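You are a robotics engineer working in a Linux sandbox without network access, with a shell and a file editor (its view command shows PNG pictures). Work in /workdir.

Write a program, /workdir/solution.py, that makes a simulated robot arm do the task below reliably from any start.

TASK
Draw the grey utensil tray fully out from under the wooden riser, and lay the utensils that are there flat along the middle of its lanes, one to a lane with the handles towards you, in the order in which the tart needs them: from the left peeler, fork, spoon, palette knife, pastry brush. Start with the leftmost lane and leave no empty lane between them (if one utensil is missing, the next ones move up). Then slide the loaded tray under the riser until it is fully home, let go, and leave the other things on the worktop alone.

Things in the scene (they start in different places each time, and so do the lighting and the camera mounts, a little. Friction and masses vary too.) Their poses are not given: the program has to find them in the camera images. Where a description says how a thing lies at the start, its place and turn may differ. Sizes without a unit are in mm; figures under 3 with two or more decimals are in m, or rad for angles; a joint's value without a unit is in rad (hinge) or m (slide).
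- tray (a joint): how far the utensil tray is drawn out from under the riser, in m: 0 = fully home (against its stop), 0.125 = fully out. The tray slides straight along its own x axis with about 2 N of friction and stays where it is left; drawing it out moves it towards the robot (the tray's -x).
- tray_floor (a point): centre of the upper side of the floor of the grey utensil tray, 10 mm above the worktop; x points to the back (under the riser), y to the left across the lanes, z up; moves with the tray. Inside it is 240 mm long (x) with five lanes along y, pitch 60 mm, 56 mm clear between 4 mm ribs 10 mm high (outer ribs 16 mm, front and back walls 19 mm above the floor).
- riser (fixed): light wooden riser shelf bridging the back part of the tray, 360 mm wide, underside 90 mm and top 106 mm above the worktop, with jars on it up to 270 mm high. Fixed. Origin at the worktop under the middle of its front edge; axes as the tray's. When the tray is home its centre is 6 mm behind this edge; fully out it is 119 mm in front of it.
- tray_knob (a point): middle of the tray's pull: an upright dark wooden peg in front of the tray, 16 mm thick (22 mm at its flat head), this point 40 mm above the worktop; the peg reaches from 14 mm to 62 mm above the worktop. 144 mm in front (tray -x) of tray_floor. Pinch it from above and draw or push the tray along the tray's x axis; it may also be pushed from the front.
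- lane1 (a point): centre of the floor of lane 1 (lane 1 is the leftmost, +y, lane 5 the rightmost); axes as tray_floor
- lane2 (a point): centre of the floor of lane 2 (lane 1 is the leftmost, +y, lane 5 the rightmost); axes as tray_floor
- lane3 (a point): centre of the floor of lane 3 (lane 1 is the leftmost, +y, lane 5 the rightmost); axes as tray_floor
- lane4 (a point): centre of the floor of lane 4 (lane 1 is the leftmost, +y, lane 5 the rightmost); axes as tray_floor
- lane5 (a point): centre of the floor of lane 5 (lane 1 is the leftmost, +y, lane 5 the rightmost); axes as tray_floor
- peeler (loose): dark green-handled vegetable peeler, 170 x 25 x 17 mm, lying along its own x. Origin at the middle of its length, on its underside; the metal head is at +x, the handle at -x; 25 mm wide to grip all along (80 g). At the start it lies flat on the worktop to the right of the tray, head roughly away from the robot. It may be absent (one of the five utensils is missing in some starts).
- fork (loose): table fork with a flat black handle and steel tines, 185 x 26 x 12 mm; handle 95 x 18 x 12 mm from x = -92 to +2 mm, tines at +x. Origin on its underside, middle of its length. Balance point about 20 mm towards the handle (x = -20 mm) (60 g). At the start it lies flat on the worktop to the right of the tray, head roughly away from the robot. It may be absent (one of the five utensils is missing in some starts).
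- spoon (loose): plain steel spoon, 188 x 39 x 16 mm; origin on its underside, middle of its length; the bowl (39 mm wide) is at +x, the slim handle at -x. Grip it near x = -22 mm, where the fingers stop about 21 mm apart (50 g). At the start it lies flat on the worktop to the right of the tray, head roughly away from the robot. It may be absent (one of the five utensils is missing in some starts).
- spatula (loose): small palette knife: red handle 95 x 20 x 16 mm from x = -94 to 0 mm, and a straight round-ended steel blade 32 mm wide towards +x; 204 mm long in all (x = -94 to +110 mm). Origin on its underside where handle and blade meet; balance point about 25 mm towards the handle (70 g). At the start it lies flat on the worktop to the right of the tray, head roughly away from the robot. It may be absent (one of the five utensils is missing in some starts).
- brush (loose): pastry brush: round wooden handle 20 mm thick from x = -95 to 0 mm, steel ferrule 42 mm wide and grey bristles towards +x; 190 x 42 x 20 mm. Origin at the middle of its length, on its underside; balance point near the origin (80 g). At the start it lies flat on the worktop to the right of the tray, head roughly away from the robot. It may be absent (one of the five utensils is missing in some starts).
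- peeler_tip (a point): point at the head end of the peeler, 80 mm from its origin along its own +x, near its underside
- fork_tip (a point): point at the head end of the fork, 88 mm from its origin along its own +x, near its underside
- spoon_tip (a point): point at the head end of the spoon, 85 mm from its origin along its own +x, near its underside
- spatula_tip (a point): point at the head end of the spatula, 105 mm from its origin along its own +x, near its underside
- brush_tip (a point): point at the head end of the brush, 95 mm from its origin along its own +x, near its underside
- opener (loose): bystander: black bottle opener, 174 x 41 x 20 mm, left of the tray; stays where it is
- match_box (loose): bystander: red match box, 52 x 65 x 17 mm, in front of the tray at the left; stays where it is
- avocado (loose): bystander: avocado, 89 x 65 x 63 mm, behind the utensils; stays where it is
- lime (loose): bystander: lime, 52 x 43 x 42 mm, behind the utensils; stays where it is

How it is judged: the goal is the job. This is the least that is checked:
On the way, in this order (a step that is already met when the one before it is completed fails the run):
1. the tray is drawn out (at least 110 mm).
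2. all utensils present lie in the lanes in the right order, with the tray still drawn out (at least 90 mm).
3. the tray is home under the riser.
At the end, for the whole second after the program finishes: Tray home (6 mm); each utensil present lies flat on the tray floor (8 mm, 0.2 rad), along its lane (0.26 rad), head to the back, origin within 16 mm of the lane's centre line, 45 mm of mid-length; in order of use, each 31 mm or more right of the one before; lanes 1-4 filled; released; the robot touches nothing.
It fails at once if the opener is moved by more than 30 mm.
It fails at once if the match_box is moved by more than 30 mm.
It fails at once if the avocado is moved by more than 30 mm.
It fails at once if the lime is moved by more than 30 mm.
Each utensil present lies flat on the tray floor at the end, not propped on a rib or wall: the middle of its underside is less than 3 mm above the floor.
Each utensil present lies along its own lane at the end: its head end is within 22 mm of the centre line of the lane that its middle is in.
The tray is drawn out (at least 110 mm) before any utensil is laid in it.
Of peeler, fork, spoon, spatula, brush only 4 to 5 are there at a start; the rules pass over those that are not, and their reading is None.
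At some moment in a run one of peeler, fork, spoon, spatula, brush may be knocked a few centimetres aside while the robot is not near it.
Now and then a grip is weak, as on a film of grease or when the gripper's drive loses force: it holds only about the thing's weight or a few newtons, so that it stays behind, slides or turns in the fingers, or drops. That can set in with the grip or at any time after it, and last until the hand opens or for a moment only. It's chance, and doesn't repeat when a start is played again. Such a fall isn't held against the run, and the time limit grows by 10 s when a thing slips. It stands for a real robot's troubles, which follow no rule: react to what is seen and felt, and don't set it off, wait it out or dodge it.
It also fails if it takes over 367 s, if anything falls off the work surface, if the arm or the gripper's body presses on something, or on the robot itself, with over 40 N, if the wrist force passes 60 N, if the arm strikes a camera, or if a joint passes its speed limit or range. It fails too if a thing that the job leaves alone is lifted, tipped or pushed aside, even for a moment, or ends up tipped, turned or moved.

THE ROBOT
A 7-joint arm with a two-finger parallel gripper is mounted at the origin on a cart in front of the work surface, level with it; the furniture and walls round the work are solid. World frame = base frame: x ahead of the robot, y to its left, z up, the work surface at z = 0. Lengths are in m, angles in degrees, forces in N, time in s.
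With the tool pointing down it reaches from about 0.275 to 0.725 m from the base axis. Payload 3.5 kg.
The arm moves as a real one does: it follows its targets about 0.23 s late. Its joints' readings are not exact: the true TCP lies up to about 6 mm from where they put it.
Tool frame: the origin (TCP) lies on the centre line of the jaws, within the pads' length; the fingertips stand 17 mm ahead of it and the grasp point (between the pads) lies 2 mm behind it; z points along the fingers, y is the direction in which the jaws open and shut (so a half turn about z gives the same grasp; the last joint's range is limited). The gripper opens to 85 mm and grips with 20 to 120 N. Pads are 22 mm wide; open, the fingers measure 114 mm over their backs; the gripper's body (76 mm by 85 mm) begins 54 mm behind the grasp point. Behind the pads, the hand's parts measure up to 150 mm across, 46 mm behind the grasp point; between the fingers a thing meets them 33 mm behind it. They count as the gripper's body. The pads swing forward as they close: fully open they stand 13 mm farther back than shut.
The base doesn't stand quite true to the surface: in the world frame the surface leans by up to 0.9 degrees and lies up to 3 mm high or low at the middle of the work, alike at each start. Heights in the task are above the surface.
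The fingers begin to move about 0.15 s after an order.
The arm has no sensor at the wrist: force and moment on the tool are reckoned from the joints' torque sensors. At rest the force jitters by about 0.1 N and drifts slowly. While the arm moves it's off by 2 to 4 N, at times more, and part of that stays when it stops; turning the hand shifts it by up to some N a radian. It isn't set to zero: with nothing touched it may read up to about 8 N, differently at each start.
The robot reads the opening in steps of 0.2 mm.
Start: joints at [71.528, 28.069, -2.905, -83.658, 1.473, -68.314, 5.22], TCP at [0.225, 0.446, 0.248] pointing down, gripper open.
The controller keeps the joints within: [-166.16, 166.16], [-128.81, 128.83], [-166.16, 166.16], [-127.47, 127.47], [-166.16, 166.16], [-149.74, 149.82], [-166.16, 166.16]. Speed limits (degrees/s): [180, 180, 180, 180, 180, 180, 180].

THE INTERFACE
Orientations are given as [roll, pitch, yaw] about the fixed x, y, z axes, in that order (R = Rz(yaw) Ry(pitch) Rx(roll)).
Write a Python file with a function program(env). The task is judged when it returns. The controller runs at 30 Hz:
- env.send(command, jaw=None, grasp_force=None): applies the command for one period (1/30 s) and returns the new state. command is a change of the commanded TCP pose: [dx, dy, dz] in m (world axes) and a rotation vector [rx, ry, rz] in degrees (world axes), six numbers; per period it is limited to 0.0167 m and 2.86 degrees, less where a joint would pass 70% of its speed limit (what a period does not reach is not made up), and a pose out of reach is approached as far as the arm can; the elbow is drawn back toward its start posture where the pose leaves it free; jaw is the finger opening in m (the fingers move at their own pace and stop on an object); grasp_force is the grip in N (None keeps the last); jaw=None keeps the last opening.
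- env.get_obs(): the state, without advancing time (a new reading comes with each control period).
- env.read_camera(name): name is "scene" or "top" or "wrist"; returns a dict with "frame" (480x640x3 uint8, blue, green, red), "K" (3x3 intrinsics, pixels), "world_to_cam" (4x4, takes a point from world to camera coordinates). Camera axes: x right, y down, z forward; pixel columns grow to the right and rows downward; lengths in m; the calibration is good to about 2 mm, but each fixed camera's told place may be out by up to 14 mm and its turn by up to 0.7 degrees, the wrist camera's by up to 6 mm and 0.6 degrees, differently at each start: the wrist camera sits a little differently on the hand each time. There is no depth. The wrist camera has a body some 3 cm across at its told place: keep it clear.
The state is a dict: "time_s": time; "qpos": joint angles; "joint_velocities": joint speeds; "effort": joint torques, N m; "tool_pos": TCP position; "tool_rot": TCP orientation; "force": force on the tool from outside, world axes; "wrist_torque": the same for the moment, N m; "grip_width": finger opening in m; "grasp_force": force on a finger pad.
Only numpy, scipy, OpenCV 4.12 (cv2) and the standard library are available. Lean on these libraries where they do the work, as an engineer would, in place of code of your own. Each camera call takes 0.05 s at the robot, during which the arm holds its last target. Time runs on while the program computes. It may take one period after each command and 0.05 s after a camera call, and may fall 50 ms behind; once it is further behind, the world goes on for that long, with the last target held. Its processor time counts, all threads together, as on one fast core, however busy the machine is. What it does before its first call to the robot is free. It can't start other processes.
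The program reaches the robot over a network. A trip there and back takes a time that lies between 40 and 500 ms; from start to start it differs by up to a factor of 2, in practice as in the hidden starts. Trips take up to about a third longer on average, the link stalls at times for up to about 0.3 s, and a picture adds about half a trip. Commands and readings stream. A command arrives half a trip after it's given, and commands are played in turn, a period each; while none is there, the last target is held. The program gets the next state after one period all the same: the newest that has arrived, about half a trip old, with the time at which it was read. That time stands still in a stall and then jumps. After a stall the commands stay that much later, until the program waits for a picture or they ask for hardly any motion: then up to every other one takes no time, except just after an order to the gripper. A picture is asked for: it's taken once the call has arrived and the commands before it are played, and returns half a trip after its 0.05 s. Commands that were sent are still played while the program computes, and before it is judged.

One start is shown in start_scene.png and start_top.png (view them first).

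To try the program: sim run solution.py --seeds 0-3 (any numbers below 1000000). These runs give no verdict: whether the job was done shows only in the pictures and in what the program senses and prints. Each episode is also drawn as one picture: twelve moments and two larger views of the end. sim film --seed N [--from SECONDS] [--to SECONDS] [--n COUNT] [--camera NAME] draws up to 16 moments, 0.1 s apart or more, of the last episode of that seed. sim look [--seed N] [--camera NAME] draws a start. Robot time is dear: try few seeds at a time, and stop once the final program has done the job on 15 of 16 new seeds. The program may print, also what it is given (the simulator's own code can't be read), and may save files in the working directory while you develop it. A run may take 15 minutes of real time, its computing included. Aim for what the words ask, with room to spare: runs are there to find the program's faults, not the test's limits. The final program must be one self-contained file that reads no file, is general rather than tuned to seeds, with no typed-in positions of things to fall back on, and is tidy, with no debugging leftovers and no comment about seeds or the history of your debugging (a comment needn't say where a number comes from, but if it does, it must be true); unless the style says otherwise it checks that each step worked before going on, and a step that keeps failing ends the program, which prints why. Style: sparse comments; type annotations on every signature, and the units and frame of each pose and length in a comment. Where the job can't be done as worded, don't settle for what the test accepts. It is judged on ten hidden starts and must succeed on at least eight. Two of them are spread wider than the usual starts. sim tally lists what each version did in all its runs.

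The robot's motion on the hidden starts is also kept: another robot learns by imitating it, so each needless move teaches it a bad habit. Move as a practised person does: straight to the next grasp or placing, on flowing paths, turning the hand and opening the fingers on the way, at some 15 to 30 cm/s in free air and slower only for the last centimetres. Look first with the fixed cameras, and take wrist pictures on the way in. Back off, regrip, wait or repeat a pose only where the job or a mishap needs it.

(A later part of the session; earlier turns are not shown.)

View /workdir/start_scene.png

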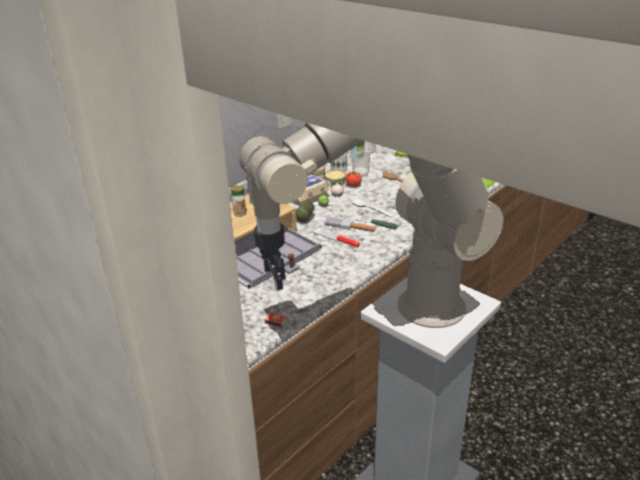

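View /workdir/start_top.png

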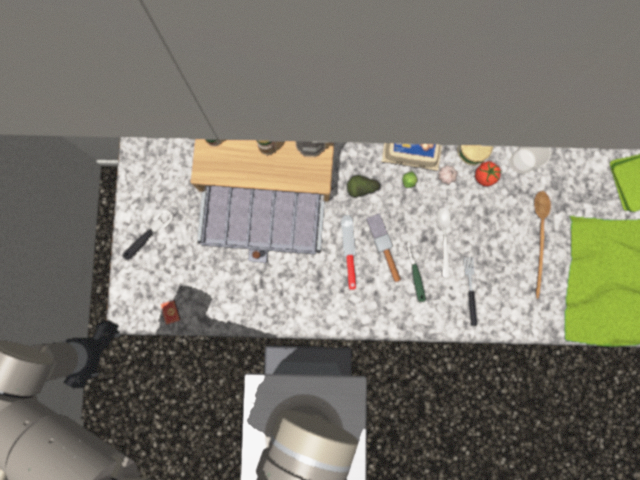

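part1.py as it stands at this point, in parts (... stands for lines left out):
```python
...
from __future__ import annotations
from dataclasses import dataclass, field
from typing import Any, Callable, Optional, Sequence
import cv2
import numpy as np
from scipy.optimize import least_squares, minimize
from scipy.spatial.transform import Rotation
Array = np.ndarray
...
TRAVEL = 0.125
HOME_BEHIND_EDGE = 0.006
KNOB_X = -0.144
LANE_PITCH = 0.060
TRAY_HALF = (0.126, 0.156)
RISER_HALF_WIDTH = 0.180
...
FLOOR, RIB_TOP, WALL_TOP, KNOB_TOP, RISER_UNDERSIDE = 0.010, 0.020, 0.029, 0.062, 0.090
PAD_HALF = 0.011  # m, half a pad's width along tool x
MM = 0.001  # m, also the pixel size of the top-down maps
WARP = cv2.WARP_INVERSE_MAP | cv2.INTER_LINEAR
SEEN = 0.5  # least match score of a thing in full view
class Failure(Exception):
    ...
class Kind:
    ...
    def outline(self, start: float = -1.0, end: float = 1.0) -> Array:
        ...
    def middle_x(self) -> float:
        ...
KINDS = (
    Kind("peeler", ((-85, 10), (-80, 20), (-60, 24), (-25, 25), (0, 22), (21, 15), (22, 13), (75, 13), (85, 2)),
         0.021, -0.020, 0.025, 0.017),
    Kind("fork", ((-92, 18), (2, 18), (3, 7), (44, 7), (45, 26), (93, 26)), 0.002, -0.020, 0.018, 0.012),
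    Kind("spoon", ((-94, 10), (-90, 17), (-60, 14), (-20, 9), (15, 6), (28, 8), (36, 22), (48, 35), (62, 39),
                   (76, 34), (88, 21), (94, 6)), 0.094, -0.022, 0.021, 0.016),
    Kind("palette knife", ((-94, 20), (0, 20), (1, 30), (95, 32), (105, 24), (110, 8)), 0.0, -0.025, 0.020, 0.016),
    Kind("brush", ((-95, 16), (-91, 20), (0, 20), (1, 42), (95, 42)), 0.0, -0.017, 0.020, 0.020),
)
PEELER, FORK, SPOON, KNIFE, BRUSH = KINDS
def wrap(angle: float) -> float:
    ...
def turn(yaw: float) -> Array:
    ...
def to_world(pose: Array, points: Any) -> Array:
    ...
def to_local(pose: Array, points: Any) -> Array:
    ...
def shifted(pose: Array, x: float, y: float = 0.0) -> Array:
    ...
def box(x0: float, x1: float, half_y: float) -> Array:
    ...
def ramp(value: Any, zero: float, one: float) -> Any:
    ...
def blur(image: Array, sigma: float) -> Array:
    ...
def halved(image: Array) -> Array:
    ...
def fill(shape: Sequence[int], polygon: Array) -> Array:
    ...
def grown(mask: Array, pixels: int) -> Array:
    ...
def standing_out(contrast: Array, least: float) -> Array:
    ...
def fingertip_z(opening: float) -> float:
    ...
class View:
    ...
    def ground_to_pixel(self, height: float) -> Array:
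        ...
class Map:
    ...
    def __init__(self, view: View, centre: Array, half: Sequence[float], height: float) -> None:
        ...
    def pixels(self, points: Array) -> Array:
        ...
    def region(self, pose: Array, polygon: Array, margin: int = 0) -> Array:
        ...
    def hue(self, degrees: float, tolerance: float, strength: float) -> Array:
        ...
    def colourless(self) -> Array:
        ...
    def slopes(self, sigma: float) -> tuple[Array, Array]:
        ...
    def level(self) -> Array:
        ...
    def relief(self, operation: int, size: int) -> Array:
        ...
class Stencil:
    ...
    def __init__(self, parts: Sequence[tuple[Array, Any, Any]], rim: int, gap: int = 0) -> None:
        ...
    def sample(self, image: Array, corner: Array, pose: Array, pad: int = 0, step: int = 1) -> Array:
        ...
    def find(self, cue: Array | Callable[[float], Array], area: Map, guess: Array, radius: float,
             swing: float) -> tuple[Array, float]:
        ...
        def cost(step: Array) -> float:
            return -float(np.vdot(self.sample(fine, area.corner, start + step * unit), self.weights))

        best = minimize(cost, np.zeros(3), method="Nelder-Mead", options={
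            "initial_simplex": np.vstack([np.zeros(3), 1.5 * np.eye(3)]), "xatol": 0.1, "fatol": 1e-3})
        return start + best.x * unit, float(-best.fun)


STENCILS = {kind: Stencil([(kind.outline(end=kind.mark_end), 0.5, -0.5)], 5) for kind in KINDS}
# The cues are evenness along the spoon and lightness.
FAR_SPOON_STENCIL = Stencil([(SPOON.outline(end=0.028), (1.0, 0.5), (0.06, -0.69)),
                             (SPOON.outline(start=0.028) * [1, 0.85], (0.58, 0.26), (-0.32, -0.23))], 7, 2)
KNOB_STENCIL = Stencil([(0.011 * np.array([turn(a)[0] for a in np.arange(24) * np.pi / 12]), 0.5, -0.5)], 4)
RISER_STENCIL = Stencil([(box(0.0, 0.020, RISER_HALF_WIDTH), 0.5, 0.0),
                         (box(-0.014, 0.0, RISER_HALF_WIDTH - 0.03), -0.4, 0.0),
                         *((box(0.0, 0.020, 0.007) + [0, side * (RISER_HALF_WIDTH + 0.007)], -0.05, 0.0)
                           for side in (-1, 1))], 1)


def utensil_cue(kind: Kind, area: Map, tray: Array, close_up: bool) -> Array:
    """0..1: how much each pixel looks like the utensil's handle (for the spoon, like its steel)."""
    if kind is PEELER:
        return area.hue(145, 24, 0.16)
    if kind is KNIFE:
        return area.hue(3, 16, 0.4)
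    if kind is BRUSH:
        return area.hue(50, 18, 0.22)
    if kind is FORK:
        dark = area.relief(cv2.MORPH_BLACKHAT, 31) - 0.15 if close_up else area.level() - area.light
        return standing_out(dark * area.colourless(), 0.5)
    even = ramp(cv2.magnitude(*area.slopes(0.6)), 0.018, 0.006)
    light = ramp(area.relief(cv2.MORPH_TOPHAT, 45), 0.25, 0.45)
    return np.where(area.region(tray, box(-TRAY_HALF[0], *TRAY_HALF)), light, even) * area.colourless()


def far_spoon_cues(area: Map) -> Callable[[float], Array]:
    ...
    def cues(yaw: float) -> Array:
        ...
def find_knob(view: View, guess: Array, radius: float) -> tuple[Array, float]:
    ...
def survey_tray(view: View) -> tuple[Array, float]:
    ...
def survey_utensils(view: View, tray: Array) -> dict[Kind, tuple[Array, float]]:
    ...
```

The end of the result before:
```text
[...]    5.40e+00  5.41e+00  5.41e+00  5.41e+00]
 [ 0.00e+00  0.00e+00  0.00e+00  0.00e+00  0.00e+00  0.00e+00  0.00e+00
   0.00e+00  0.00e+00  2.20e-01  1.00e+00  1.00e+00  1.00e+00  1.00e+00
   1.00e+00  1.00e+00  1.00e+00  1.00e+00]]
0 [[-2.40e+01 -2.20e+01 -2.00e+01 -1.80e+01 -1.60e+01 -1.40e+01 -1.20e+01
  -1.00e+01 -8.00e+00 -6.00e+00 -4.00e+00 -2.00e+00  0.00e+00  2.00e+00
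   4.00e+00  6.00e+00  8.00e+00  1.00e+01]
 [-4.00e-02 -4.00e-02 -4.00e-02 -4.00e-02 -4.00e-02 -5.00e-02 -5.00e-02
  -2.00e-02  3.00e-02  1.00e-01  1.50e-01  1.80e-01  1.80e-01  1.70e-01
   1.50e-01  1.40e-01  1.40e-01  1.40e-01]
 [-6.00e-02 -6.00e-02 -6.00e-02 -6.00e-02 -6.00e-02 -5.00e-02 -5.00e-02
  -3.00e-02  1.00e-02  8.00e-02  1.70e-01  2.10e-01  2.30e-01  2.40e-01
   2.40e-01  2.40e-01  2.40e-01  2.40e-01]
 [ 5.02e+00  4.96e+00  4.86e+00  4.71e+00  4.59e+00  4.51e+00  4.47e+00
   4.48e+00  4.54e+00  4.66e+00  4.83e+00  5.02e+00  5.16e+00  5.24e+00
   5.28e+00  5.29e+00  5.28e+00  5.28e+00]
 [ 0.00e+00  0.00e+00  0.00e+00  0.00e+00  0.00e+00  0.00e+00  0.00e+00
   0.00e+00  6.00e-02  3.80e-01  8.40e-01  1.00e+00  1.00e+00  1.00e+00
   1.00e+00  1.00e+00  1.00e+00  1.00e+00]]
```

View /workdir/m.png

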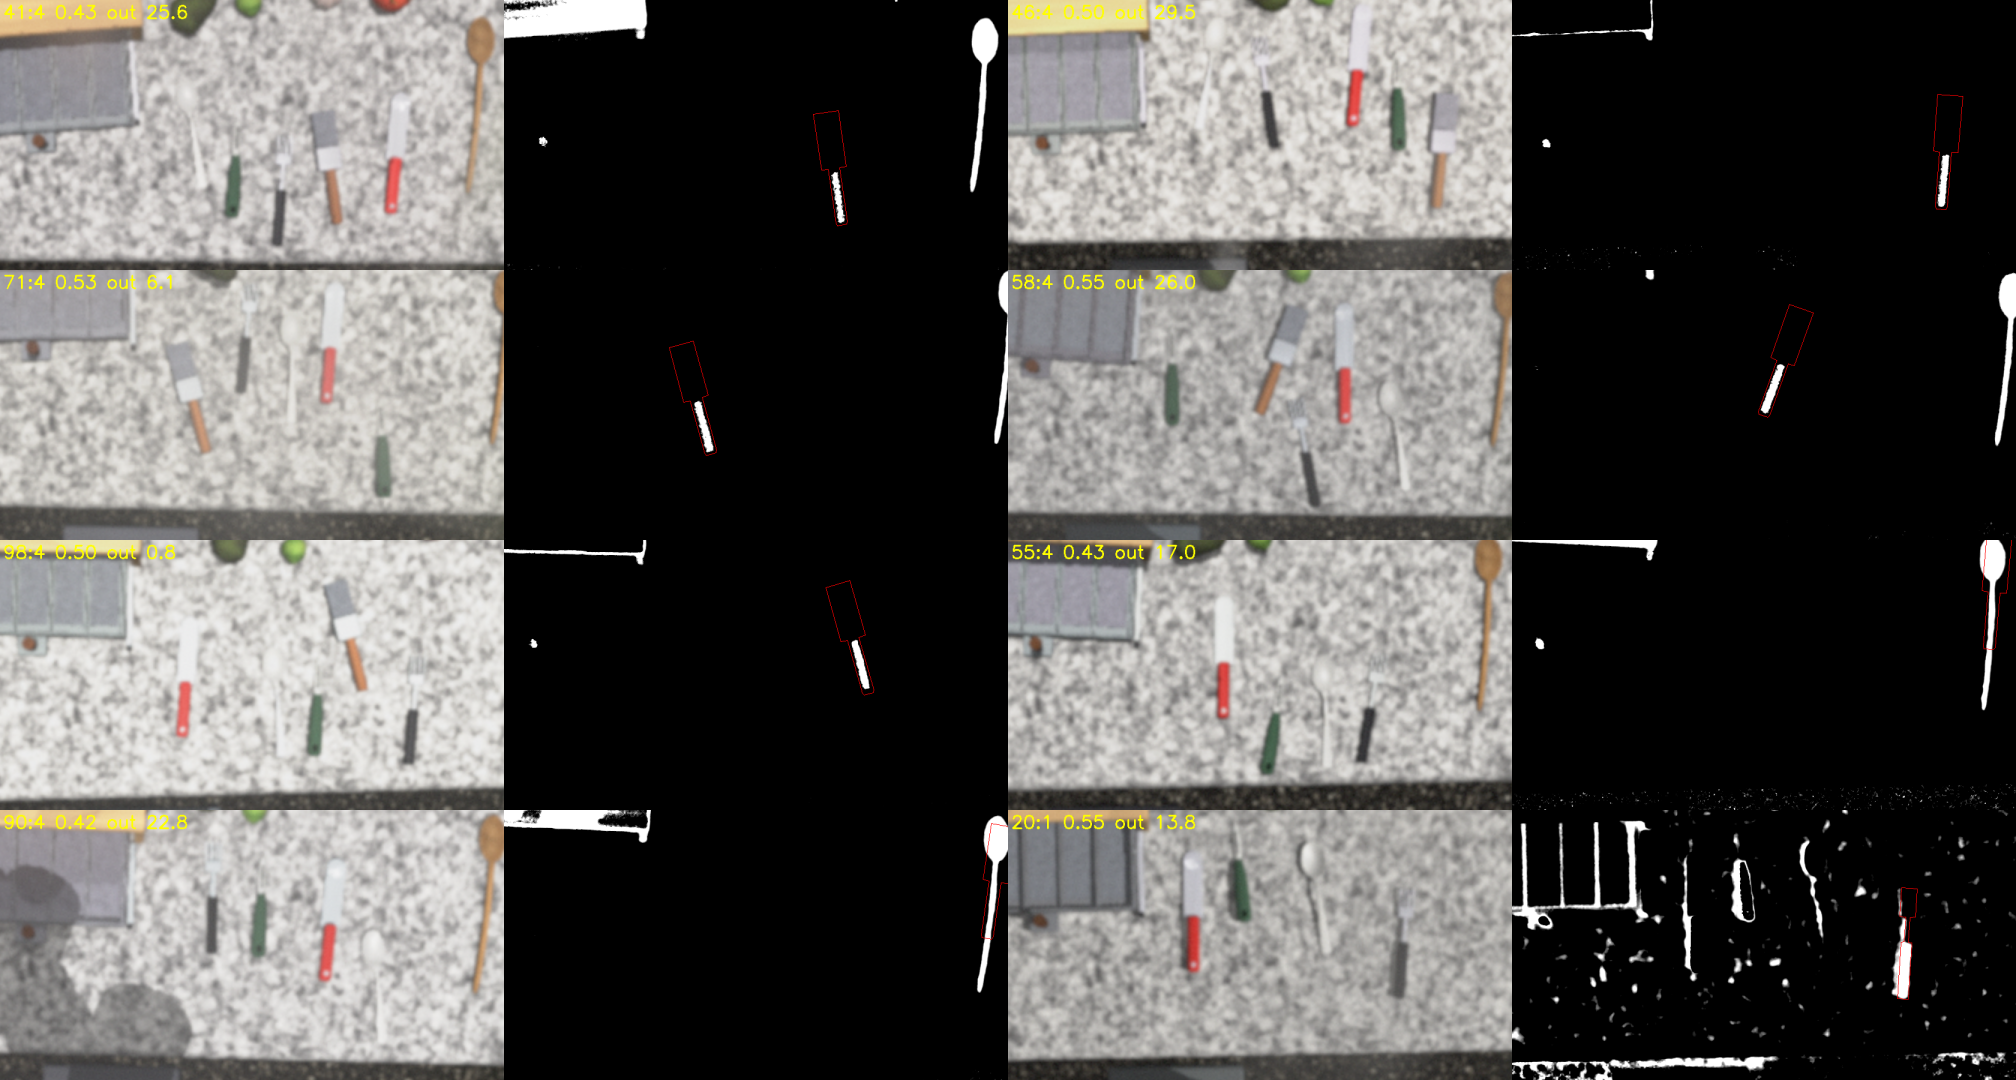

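```bash
cd /workdir; python3 - <<'E'
s=open('part1.py').read()
s=s.replace('area.hue(50, 18, 0.22)','area.hue(45, 23, 0.22)')
s=s.replace('''STENCILS = {kind: Stencil([(kind.outline(end=kind.mark_end), 0.5, -0.5)], 5) for kind in KINDS}
''','''STENCILS = {kind: Stencil([(kind.outline(end=kind.mark_end), 0.5, -0.5)], 5) for kind in KINDS}
# No wood beyond the ends of the brush's handle: that tells it from a wooden spoon.
STENCILS[BRUSH] = Stencil([(BRUSH.outline(end=0.0), 0.5, -0.4), (box(0.005, 0.030, 0.005), -0.06, 0.0),
                           (box(-0.125, -0.100, 0.005), -0.06, 0.0)], 5)
''')
open('part1.py','w').write(s)
E
cat > part2.py <<'E'


def find_tray_yaw(view: View, tray: Array) -> float:
    """World yaw of the tray, from the lines of its front wall; tray is its rough pose."""
    area = Map(view, shifted(tray, -0.12), (0.06, 0.16), WALL_TOP - 0.004)
    slope = area.slopes(0.7)[0] * cv2.erode(area.valid.astype(np.uint8), np.ones((7, 7), np.uint8))

    def sharpness(yaw: float) -> float:
        wall = np.append(shifted(tray, -0.123)[:2], yaw)
        origin = area.pixels(to_world(wall, [-0.012, -0.14]))
        return float(np.sum(cv2.warpAffine(slope, np.c_[turn(yaw), origin], (24, 280), flags=WARP).mean(0) ** 2))

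    return float(max(tray[2] + np.radians(np.arange(-3, 3.01, 0.1)), key=sharpness))


def head_edge_share(kind: Kind, area: Map, pose: Array) -> float:
    """0..1: how clearly the sides of the utensil's head show if it lies at pose."""
    xs = np.arange(kind.mark_end + 0.005, 0.075, 0.002)
    half = np.interp(xs / MM, *np.array(kind.profile).T) * MM / 2
    along_x, along_y = area.slopes(0.8)
    across = np.abs(along_y * np.cos(pose[2]) - along_x * np.sin(pose[2])).astype(np.float32)
    edge = np.where(area.valid, ramp(cv2.dilate(across, np.ones((3, 3), np.uint8)), 0.02, 0.07), 0.3).astype(np.float32)
    sides = area.pixels(to_world(pose, np.c_[np.tile(xs, 2), np.r_[half, -half]])).astype(np.float32)
    return float(cv2.remap(edge, sides[None], None, cv2.INTER_LINEAR).mean())


# ---------------------------------------------------------------- wrist camera


def project(K: Array, cam_to_frame: Array, points: Array) -> Array:
    """Pixels of points (m) given in the frame that the camera's pose is given in."""
    local = (points - cam_to_frame[:3, 3]) @ cam_to_frame[:3, :3]
    return local[:, :2] / local[:, 2:] * K[0, 0] + K[:2, 2]


def pad_corners(opening: float) -> Array:
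    """The two pads' tip corners on the camera's side; m, tool frame."""
    return np.array([[PAD_HALF, side * opening / 2, fingertip_z(opening)] for side in (-1, 1)])


@dataclass
class Shot:
    """A wrist picture as it was delivered."""

    frame: Array
    K: Array
    told: Array  # camera to world, 4x4, m
    opening: float  # m


class WristCamera:
    """The wrist camera, calibrated as it goes.

    The pads in the pictures fix its place on the hand. The worktop's speckle, matched between
    pictures, fixes its turn, its focal length and the worktop's height under the hand.
    """

    # Prior spread of: mount turn (rad), mount shift (m), focal length (share), worktop slopes and height (m).
    SPREAD = np.array([0.01] * 3 + [0.006] * 3 + [0.01] + [0.015] * 2 + [0.006])
    PLACE_SPREAD = 0.0007  # m, the arm's own error from one picture to the next
    MIDDLE = np.array([0.45, -0.05])  # m, world: where the worktop's height is stated

    def __init__(self, told_mount: Array) -> None:
        self.told_mount = told_mount  # camera to tool, 4x4, m
        self.values = np.zeros(len(self.SPREAD))  # followed by a shift (m, world) for each shot
        self.shots: list[Shot] = []
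        self.textures: list[tuple[Array, Array, Map]] = []
        self.matches: list[tuple[int, int, Array, Array]] = []
        self.pad_points, self.pad_pixels = np.zeros((0, 3)), np.zeros((0, 2))

    @staticmethod
    def correction(values: Array) -> Array:
        matrix = np.eye(4)
        matrix[:3, :3], matrix[:3, 3] = cv2.Rodrigues(values[:3].copy())[0], values[3:6]
        return matrix

    @staticmethod
    def intrinsics(values: Array, K: Array) -> Array:
        return K @ np.diag([1 + values[6], 1 + values[6], 1])

    def plane(self, values: Array) -> Array:
        return np.append(values[7:9], values[9] - values[7:9] @ self.MIDDLE)

    def tool_pose(self, shot: Shot) -> Array:
        """Tool to world (4x4, m) at the moment of the picture."""
        return shot.told @ np.linalg.inv(self.told_mount)

    def local_plane(self, xy: Array) -> Array:
        """The worktop's plane as the arm reckons it when the TCP is about xy (m, world)."""
        plane = self.plane(self.values)
        if self.shots:
            distances = np.array([np.linalg.norm(self.tool_pose(shot)[:2, 3] - xy) for shot in self.shots])
            weights = np.exp(-(distances / 0.08) ** 2)
            plane[2] -= weights @ self.values[12::3] / (weights.sum() + 0.1)
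        return plane

    def worktop_z(self, xy: Array) -> float:
        """World z (m) of the worktop at xy."""
        return float(self.local_plane(xy[:2]) @ [xy[0], xy[1], 1])

    def view(self, shot: Shot) -> View:
        K, mount = self.intrinsics(self.values, shot.K), self.told_mount @ self.correction(self.values)
        half, tip = shot.opening / 2, fingertip_z(shot.opening)
        hand = np.zeros(shot.frame.shape[:2], np.uint8)
        hand[445:] = 1
        for side in (-1, 1):
            finger = [(x, half + y, tip - z) for x in (-0.012, 0.012) for y, z in ((0, 0), (0.008, 0), (0, 0.04), (0.017, 0.014))]
            link = [(x, y, z) for x in (-0.02, 0.017) for y, z in ((half + 0.002, tip - 0.034), (half + 0.03, tip - 0.034),
                                                                  (0.01, -0.055), (0.075, -0.05))]
            for part in (finger, link):
                pixels = project(K, mount, np.array(part) * [1, side, 1])
                hand |= fill(hand.shape, cv2.convexHull(pixels.astype(np.float32))[:, 0])
        clear = 1 - cv2.dilate(hand, np.ones((7, 7), np.uint8))
        return View(shot.frame, K, shot.told @ self.correction(self.values), clear,
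                    self.local_plane(self.tool_pose(shot)[:2, 3]))

    def learn(self, shot: Shot, tray: Array) -> bool:
        """Calibrate with a shot of the bare hand; True if it could be matched with one from elsewhere."""
        self.measure_pads(shot)
        if not self.shots:
            self.solve(shot.K)
        view = self.view(shot)
        area = Map(view, shot.told[:2, 3] - [0.07, 0], (0.16, 0.24), 0.0)
        texture = np.uint8(np.clip(128 + 300 * (blur(area.light, 1.0) - cv2.blur(area.light, (17, 17))), 0, 255))
        bare = area.valid & ~area.region(tray, box(-0.14, 1, 0.18)) & (area.colourless() > 0.5)
        bare = cv2.erode(bare.astype(np.uint8), np.ones((21, 21), np.uint8), borderValue=0)
        self.textures.append((texture, bare, area))
        self.shots.append(shot)
        self.values = np.append(self.values, np.zeros(3))
        new = len(self.shots) - 1
        baselines = [np.linalg.norm(old.told[:3, 3] - shot.told[:3, 3]) for old in self.shots[:-1]]
        matched = [baselines[old] for old in np.argsort(baselines)[:4] if self.match(int(old), new)]
        self.solve(shot.K)
        return max(matched, default=0.0) > 0.05

    def measure_pads(self, shot: Shot) -> None:
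        """Find each pad's tip corner: where its long edge meets its end, dark against the worktop."""
        light = np.log(cv2.cvtColor(shot.frame, cv2.COLOR_BGR2GRAY).astype(np.float32) + 10)
        right, down = cv2.Sobel(light, -1, 1, 0, ksize=1), cv2.Sobel(light, -1, 0, 1, ksize=1)
        mount = self.told_mount @ self.correction(self.values)
        points, reach, pixels = pad_corners(shot.opening), 8 if len(self.pad_points) else 38, []
        for side, point in zip((-1, 1), points):
            near, far = project(shot.K, mount, np.array([point, point * [-1, 1, 1]]))
            left, top = np.round(near).astype(int) - reach
            lean = (far[0] - near[0]) / (far[1] - near[1])

            def window(image: Array, du: int, dv: int) -> Array:
                return image[top + dv:, left + du:][:2 * reach + 1, :2 * reach + 1]

            edge = -side * np.mean([window(right, round(k * lean), k) for k in range(6, 40)], axis=0)
            end = -np.mean([window(down, side * k, 0) for k in range(2, 8)], axis=0)
            both = np.minimum(edge, end) + 0.3 * (edge + end)
            row, column = np.array(np.unravel_index(both[1:-1, 1:-1].argmax(), (2 * reach - 1,) * 2)) + 1
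            if min(edge[row, column], end[row, column]) < 0.35:
                return
            triples = np.array([edge[row, column - 1:column + 2], end[row - 1:row + 2, column]])
            peak = (triples @ [0.5, 0, -0.5]) / np.minimum(triples @ [1, -2, 1], -1e-3)
            pixels.append([left + column, top + row] + np.clip(peak, -1, 1))
        self.pad_points, self.pad_pixels = np.vstack([self.pad_points, points]), np.vstack([self.pad_pixels, pixels])

    def match(self, old: int, new: int) -> bool:
        (texture, bare, area), (other, other_bare, other_area) = self.textures[new], self.textures[old]
        shift = (area.corner - other_area.corner) / MM
        other, other_bare = (cv2.warpAffine(a, np.c_[np.eye(2), shift], a.shape[::-1], flags=WARP) for a in (other, other_bare))
        points = np.argwhere((bare & other_bare)[::12, ::12])[:, ::-1].astype(np.float32) * 12
        if len(points) < 20:
            return False
        points = points[::1 + len(points) // 150]
        moved, status, _ = cv2.calcOpticalFlowPyrLK(texture, other, points, None, winSize=(19, 19), maxLevel=2)
        points, moved = points[status[:, 0] > 0], moved[status[:, 0] > 0]
        inliers = cv2.findHomography(points, moved, cv2.RANSAC, 0.4)[1] if len(points) > 15 else None
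        if inliers is None or inliers.sum() < max(15, 0.3 * len(points)):
            return False
        keep = np.flatnonzero(inliers)[::1 + int(inliers.sum()) // 40]
        self.matches.append((new, old, cv2.perspectiveTransform(points[None, keep].astype(float), area.to_pixel)[0],
                             cv2.perspectiveTransform(moved[None, keep] + shift, other_area.to_pixel)[0]))
        return True

    def solve(self, told_K: Array) -> None:
        spread = np.append(self.SPREAD, np.full(3 * len(self.shots), self.PLACE_SPREAD))
        index = np.array([[m[end] for m in self.matches for _ in m[2]] for end in (0, 1)], int).ravel()
        pixels = np.vstack([np.zeros((0, 2))] + [m[end] for end in (2, 3) for m in self.matches])
        told = np.array([shot.told for shot in self.shots]).reshape(-1, 4, 4)[index]

        def residuals(scaled: Array) -> Array:
            values = scaled * spread
            K, correction, plane = self.intrinsics(values, told_K), self.correction(values), self.plane(values)
            pads = project(K, self.told_mount @ correction, self.pad_points) - self.pad_pixels
            rays = np.c_[(pixels - K[:2, 2]) / K[0, 0], np.ones(len(pixels))] @ correction[:3, :3].T
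            rays = np.einsum("nij,nj->ni", told[:, :3, :3], rays)
            origins = told[:, :3] @ correction[:, 3] + values[10:].reshape(-1, 3)[index]
            normal = np.append(-plane[:2], 1)
            ground = origins + rays * ((plane[2] - origins @ normal) / (rays @ normal))[:, None]
            apart = np.subtract(*np.split(ground[:, :2], 2))
            return np.concatenate([scaled, pads.ravel() / 0.5, apart.ravel() / 0.0003])

        fit = least_squares(residuals, self.values / spread, loss="soft_l1", f_scale=2.0, ftol=1e-2, max_nfev=8)
        self.values = fit.x * spread


# ---------------------------------------------------------------- motion


@dataclass(frozen=True)
class Leg:
    """A straight stretch of a path."""

    to: Array  # TCP [x, y, z, yaw], m and rad, world; the tool points down
    speed: float  # m/s
    jaw: Optional[float] = None  # m, ordered as the leg begins


class Arm:
    """Streams smooth paths to the robot and keeps the commanded pose."""

    PERIOD = 1 / 30  # s
    TURN_RATE = np.radians(65)  # per s
    START = np.array([0.225, 0.446, 0.248])  # m, world: the commanded TCP before the first command

    def __init__(self, env: Any) -> None:
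        self.env = env
        self.state = env.get_obs()
        at_start = np.linalg.norm(self.state["tool_pos"] - self.START) < 0.012
        self.target = np.append(self.START if at_start else self.state["tool_pos"], np.radians(self.state["tool_rot"][2]))

    @property
    def opening(self) -> float:
        return float(self.state["grip_width"])

    def send(self, step: Array, jaw: Optional[float] = None) -> None:
        self.state = self.env.send([*step[:3], 0.0, 0.0, np.degrees(step[3])], jaw=jaw, grasp_force=GRIP_FORCE)
        self.target = self.target + step

    def move(self, legs: Sequence[Leg], easing: float = 0.4, stop: Optional[Callable[[], bool]] = None) -> bool:
        """Follow the legs, rounding corners and ends over easing (s); False if stop cut the path short."""
        knots = np.array([self.target] + [leg.to for leg in legs])
        spans = np.diff(knots, axis=0)
        durations = [max(np.linalg.norm(span[:3]) / leg.speed, abs(span[3]) / self.TURN_RATE, 1e-3)
                     for span, leg in zip(spans, legs)]
        times = np.append(0, np.cumsum(durations)) / self.PERIOD
        ticks = np.arange(np.ceil(times[-1]) + 1)
        raw = np.diff([np.interp(ticks, times, column) for column in knots.T]).T
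        window = np.hanning(round(easing / self.PERIOD) + 2)[1:-1]
        orders = {int(t) + (len(window) // 2 if t else 0): leg.jaw for t, leg in zip(times, legs) if leg.jaw is not None}
        raw = np.vstack([np.zeros((len(window) - 1, 4)), raw])
        tick, completed = 0, True
        while tick < len(raw):
            recent = raw[tick:tick + len(window)]
            self.send(window[:len(recent)] @ recent / window.sum(), orders.get(tick))
            tick += 1
            if completed and stop is not None and stop():
                raw, completed = raw[:tick + len(window) - 1], False
        return completed

    def hold(self, seconds: float, jaw: Optional[float] = None) -> None:
        for tick in range(max(1, round(seconds / self.PERIOD))):
            self.send(np.zeros(4), jaw if tick == 0 else None)

    def close(self) -> float:
        """Shut the fingers and return the opening (m) at which they stop."""
        history = [self.opening]
        self.hold(0.0, jaw=0.0)
        for _ in range(90):
            self.hold(0.0)
            history.append(self.opening)
            gripping = self.state["grasp_force"] > 0.5 * GRIP_FORCE and abs(history[-1] - history[-2]) < 0.0005
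            still = history[-1] < history[0] - 0.002 and len(history) > 12 and np.ptp(history[-12:]) < 0.0005
            if gripping or still:
                break
        return self.opening

    def picture(self, name: str) -> dict[str, Array]:
        picture = self.env.read_camera(name)
        self.state = self.env.get_obs()
        return picture
E
cat > rec.py <<'E'
import pickle,time,numpy as np,cv2
class Rec:
    def __init__(s,env): s.env=env;s.pics=[];s.log=[];s.cmd=np.zeros(6);s.jaw=None;s.notes=[]
    def get_obs(s): return s.env.get_obs()
    def send(s,c,jaw=None,grasp_force=None):
        o=s.env.send(c,jaw=jaw,grasp_force=grasp_force);s.cmd=s.cmd+c
        if jaw is not None:s.jaw=jaw
        s.log.append((s.cmd,s.jaw,o));return o
    def read_camera(s,n):
        c=s.env.read_camera(n);s.pics.append((n,c,s.env.get_obs(),len(s.log)));return c
    def save(s,tag):
        import hashlib
        f=f'data/{tag}_{time.time():.3f}.pkl';pickle.dump((s.pics,s.log,s.notes),open(f,'wb'));print('saved',f)
E
cat > t_cal.py <<'E'
import sys,glob,pickle,time
exec(open('part1.py').read()+open('part2.py').read())
np.set_printoptions(precision=2,suppress=True,linewidth=200)
outs=[]
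for f in sorted(glob.glob('data/p1_*')):
    pics,log=pickle.load(open(f,'rb'))
    c=pics[0][1];v=View(c['frame'],c['K'],np.linalg.inv(c['world_to_cam']),np.ones((480,640),np.uint8))
    home,out=survey_tray(v);tray=shifted(home,-out);U=survey_utensils(v,tray)
    o=pics[2][3];T=np.eye(4);T[:3,:3]=Rotation.from_euler('xyz',o['tool_rot'],degrees=True).as_matrix();T[:3,3]=o['tool_pos']
    W=WristCamera(np.linalg.inv(pics[2][1]['world_to_cam']@T))
    for i in (3,5,8,11,14,15,16):
        c=pics[i][1];sh=Shot(c['frame'],c['K'],np.linalg.inv(c['world_to_cam']),pics[i][3]['grip_width'])
        t=time.process_time();ok=W.learn(sh,tray);t=time.process_time()-t
        x=W.values;print(i,ok,round(t,3),len(W.pad_points),[(m[0],m[1],len(m[2])) for m in W.matches if m[0]==len(W.shots)-1],np.degrees(x[:3]),x[3:6]*1e3,round(x[6],4),np.degrees(x[7:9]),round(x[9]*1e3,2),x[12::3]*1e3,round(W.worktop_z(np.array([.45,.15]))*1e3,2),round(W.worktop_z(np.array([.4,-.3]))*1e3,2))
        v=W.view(sh);im=c['frame'].copy();im[v.clear==0,0]+=90
        if i<6:
            k,sc=find_knob(v,shifted(tray,KNOB_X),.04);print('  knob',k*1e3,round(sc,2),to_world(tray,[KNOB_X,0])*1e3,np.degrees([find_tray_yaw(v,shifted(np.append(k,tray[2]),-KNOB_X)),tray[2]]))
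        for k,(p,sc) in U.items():
            if sc<.5:continue
            t=time.process_time();a=Map(v,p,(.15,.11),k.thickness/2)
            if a.valid.mean()<.2:continue
            q,s2=STENCILS[k].find(utensil_cue(k,a,tray,True),a,p,.05,.35);t=time.process_time()-t
            print('    ',k.name,q[:2]*1e3,np.degrees(q[2]).round(1),round(s2,2),round(t,3),[round(head_edge_share(k,a,r),2) for r in (q,shifted(q,-.094)+[0,0,np.pi])] if k is not SPOON else '')
            P=cv2.perspectiveTransform(to_world(q,k.outline())[None],v.ground_to_pixel(k.thickness/2))[0];cv2.polylines(im,[np.round(P).astype(np.int32)],True,(0,255,255),1)
        if i!=15:outs.append(im)
cv2.imwrite('m.png',np.vstack([np.hstack(outs[i:i+3]) for i in range(0,12,3)]))
E
python3 t_cal.py
```

View /workdir/m.png

```text
3 False 0.039 2 [] [0.09 0.12 0.12] [ 4.18 -4.5   0.33] 0.0001 [0. 0.] 0.0 [0.] 0.0 0.0
  knob [497.2  211.71] 0.83 [479.15 227.95] [5.83 6.13]
     spoon [505.59 -11.6 ] -10.5 0.32 0.017 
5 False 0.039 4 [(1, 0, 29)] [-0.28  0.14  0.14] [ 4.16 -5.35  0.73] -0.0014 [ 0.53 -0.1 ] 0.71 [ 0.03 -0.04] 0.35 0.69
  knob [496.45 210.91] 0.8 [479.15 227.95] [5.73 6.13]
     spoon [503.54 -13.35] -11.4 0.29 0.028 
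8 True 0.155 6 [(2, 1, 31), (2, 0, 32)] [-0.41  0.09  0.12] [ 4.3  -5.67  1.13] -0.0039 [0.29 0.17] -2.49 [ 0.07 -0.24  0.2 ] -1.82 -3.6
     palette knife [ 493.15 -186.81] 5.9 0.84 0.023 [0.6, 0.44]
     peeler [ 391.38 -269.51] 0.0 0.64 0.023 [0.6, 0.52]
     brush [ 414.57 -400.21] 9.6 0.15 0.024 [0.26, 0.04]
     spoon [495.66  -5.75] -4.5 0.26 0.027 
11 True 0.107 8 [(3, 2, 33)] [-0.48  0.03  0.13] [ 4.47 -5.82  1.17] -0.0041 [0.21 0.15] -2.28 [ 0.11 -0.19 -0.17  0.28] -1.73 -3.31
     palette knife [ 492.53 -185.91] 5.5 0.79 0.017 [0.62, 0.31]
     peeler [ 391.21 -268.38] -0.8 0.67 0.023 [0.78, 0.28]
     brush [ 471.48 -454.52] 28.0 0.88 0.025 [0.72, 0.23]
14 True 0.204 10 [(4, 3, 32), (4, 2, 31)] [-0.36  0.07  0.12] [ 4.36 -5.53  1.56] -0.0069 [0.28 0.04] -1.82 [ 0.05 -0.17 -0.1   0.39 -0.14] -1.62 -2.34
     palette knife [ 493.27 -185.95] 5.8 0.78 0.065 [0.45, 0.34]
     peeler [ 390.33 -268.18] 2.1 0.75 0.064 [0.62, 0.27]
     brush [ 484.98 -426.46] 10.1 0.15 0.098 [0.38, 0.32]
15 True 0.485 12 [(5, 2, 32), (5, 4, 29), (5, 3, 20), (5, 1, 17)] [-0.29  0.1   0.13] [ 4.29 -5.33  1.72] -0.008 [ 0.34 -0.02] -1.66 [ 0.02 -0.15 -0.1   0.43  0.03 -0.2 ] -1.68 -2.04
     palette knife [ 493.7  -186.88] 5.9 0.84 0.067 [0.49, 0.64]
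     peeler [ 393.87 -269.05] 2.5 0.39 0.084 [0.73, 0.29]
     spoon [483.57 -23.11] -12.7 0.11 0.11 
16 True 0.482 14 [(6, 5, 30), (6, 2, 30), (6, 4, 27), (6, 3, 33)] [-0.22  0.11  0.13] [ 4.26 -5.15  1.87] -0.0092 [ 0.4  -0.08] -1.47 [-0.01 -0.14 -0.12  0.4   0.17 -0.1  -0.16] -1.68 -1.69
     palette knife [ 494.22 -187.31] 5.8 0.79 0.067 [0.37, 0.43]
     peeler [ 387.41 -193.78] 13.0 0.16 0.078 [0.49, 0.28]
3 False 0.066 2 [] [0.11 0.02 0.27] [-1.32 -5.5   0.75] 0.0003 [0. 0.] 0.0 [0.] 0.0 0.0
  knob [481.64 190.21] 0.84 [482.57 190.  ] [-7.17 -7.07]
     peeler [522.99 -58.81] 1.4 0.37 0.023 [0.3, 0.27]
5 False 0.055 4 [(1, 0, 38)] [-0.14  0.25  0.24] [-1.88 -6.05  1.2 ] -0.0005 [0.51 0.24] -0.36 [-0.01  0.01] 0.49 -1.86
  knob [481.36 188.56] 0.78 [482.57 190.  ] [-7.07 -7.07]
     peeler [480.51 -51.23] 11.2 0.17 0.018 [0.3, 0.0]
8 True 0.083 6 [(2, 1, 32), (2, 0, 36)] [-0.21  0.38  0.19] [-2.27 -6.48  1.51] -0.003 [0.54 0.19] -2.64 [ 0.12 -0.21  0.13] -1.93 -4.03
     palette knife [ 407.37 -325.29] -11.5 0.59 0.023 [0.6, 0.24]
     peeler [522.38 -64.67] -0.0 0.75 0.021 [0.3, 0.28]
     brush [ 478.07 -384.75] 9.7 0.15 0.031 [0.31, 0.38]
     spoon [ 537.61 -209.3 ] 7.7 0.19 0.03 
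11 True 0.091 8 [(3, 2, 20)] [-0.3   0.36  0.18] [-2.26 -6.44  1.62] -0.0032 [0.44 0.14] -2.37 [ 0.19 -0.15 -0.19  0.18] -1.89 -3.48
     palette knife [ 406.48 -323.83] -11.6 0.65 0.02 [0.62, 0.24]
     brush [ 456.92 -429.6 ] 12.1 0.9 0.022 [0.77, 0.33]
     fork [ 439.31 -496.29] 8.9 0.68 0.02 [0.95, 0.22]
     spoon [ 508.84 -213.36] 6.6 0.2 0.034 
14 True 0.195 10 [(4, 3, 32), (4, 2, 26)] [-0.25  0.38  0.18] [-2.32 -6.32  2.02] -0.0061 [0.44 0.07] -1.88 [ 0.14 -0.11 -0.17  0.37 -0.2 ] -1.64 -2.63
     palette knife [ 403.55 -323.75] -12.0 0.75 0.08 [0.4, 0.22]
     brush [ 489.73 -416.89] 10.2 0.15 0.112 [0.45, 0.34]
     spoon [ 492.12 -215.38] 12.7 0.19 0.142 
15 True 0.344 12 [(5, 2, 30), (5, 4, 39), (5, 3, 25)] [-0.2   0.4   0.18] [-2.36 -6.2   2.24] -0.0076 [0.46 0.02] -1.61 [ 0.13 -0.07 -0.14  0.4   0.01 -0.3 ] -1.57 -2.23
     palette knife [ 407.11 -321.77] -12.2 0.32 0.081 [0.4, 0.24]
     peeler [516.38 -64.66] -0.0 0.61 0.112 [0.3, 0.23]
     spoon [ 538.62 -212.86] 4.3 0.16 0.127 
16 True 0.325 14 [(6, 5, 36), (6, 4, 26), (6, 2, 38), (6, 3, 36)] [-0.17  0.41  0.18] [-2.39 -6.12  2.38] -0.0086 [ 0.47 -0.03] -1.44 [ 0.11 -0.08 -0.15  0.38  0.13 -0.17 -0.18] -1.56 -1.9
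     peeler [513.16 -64.67] -0.0 0.54 0.081 [0.3, 0.17]
     spoon [ 526.04 -215.7 ] 0.2 0.14 0.08
```

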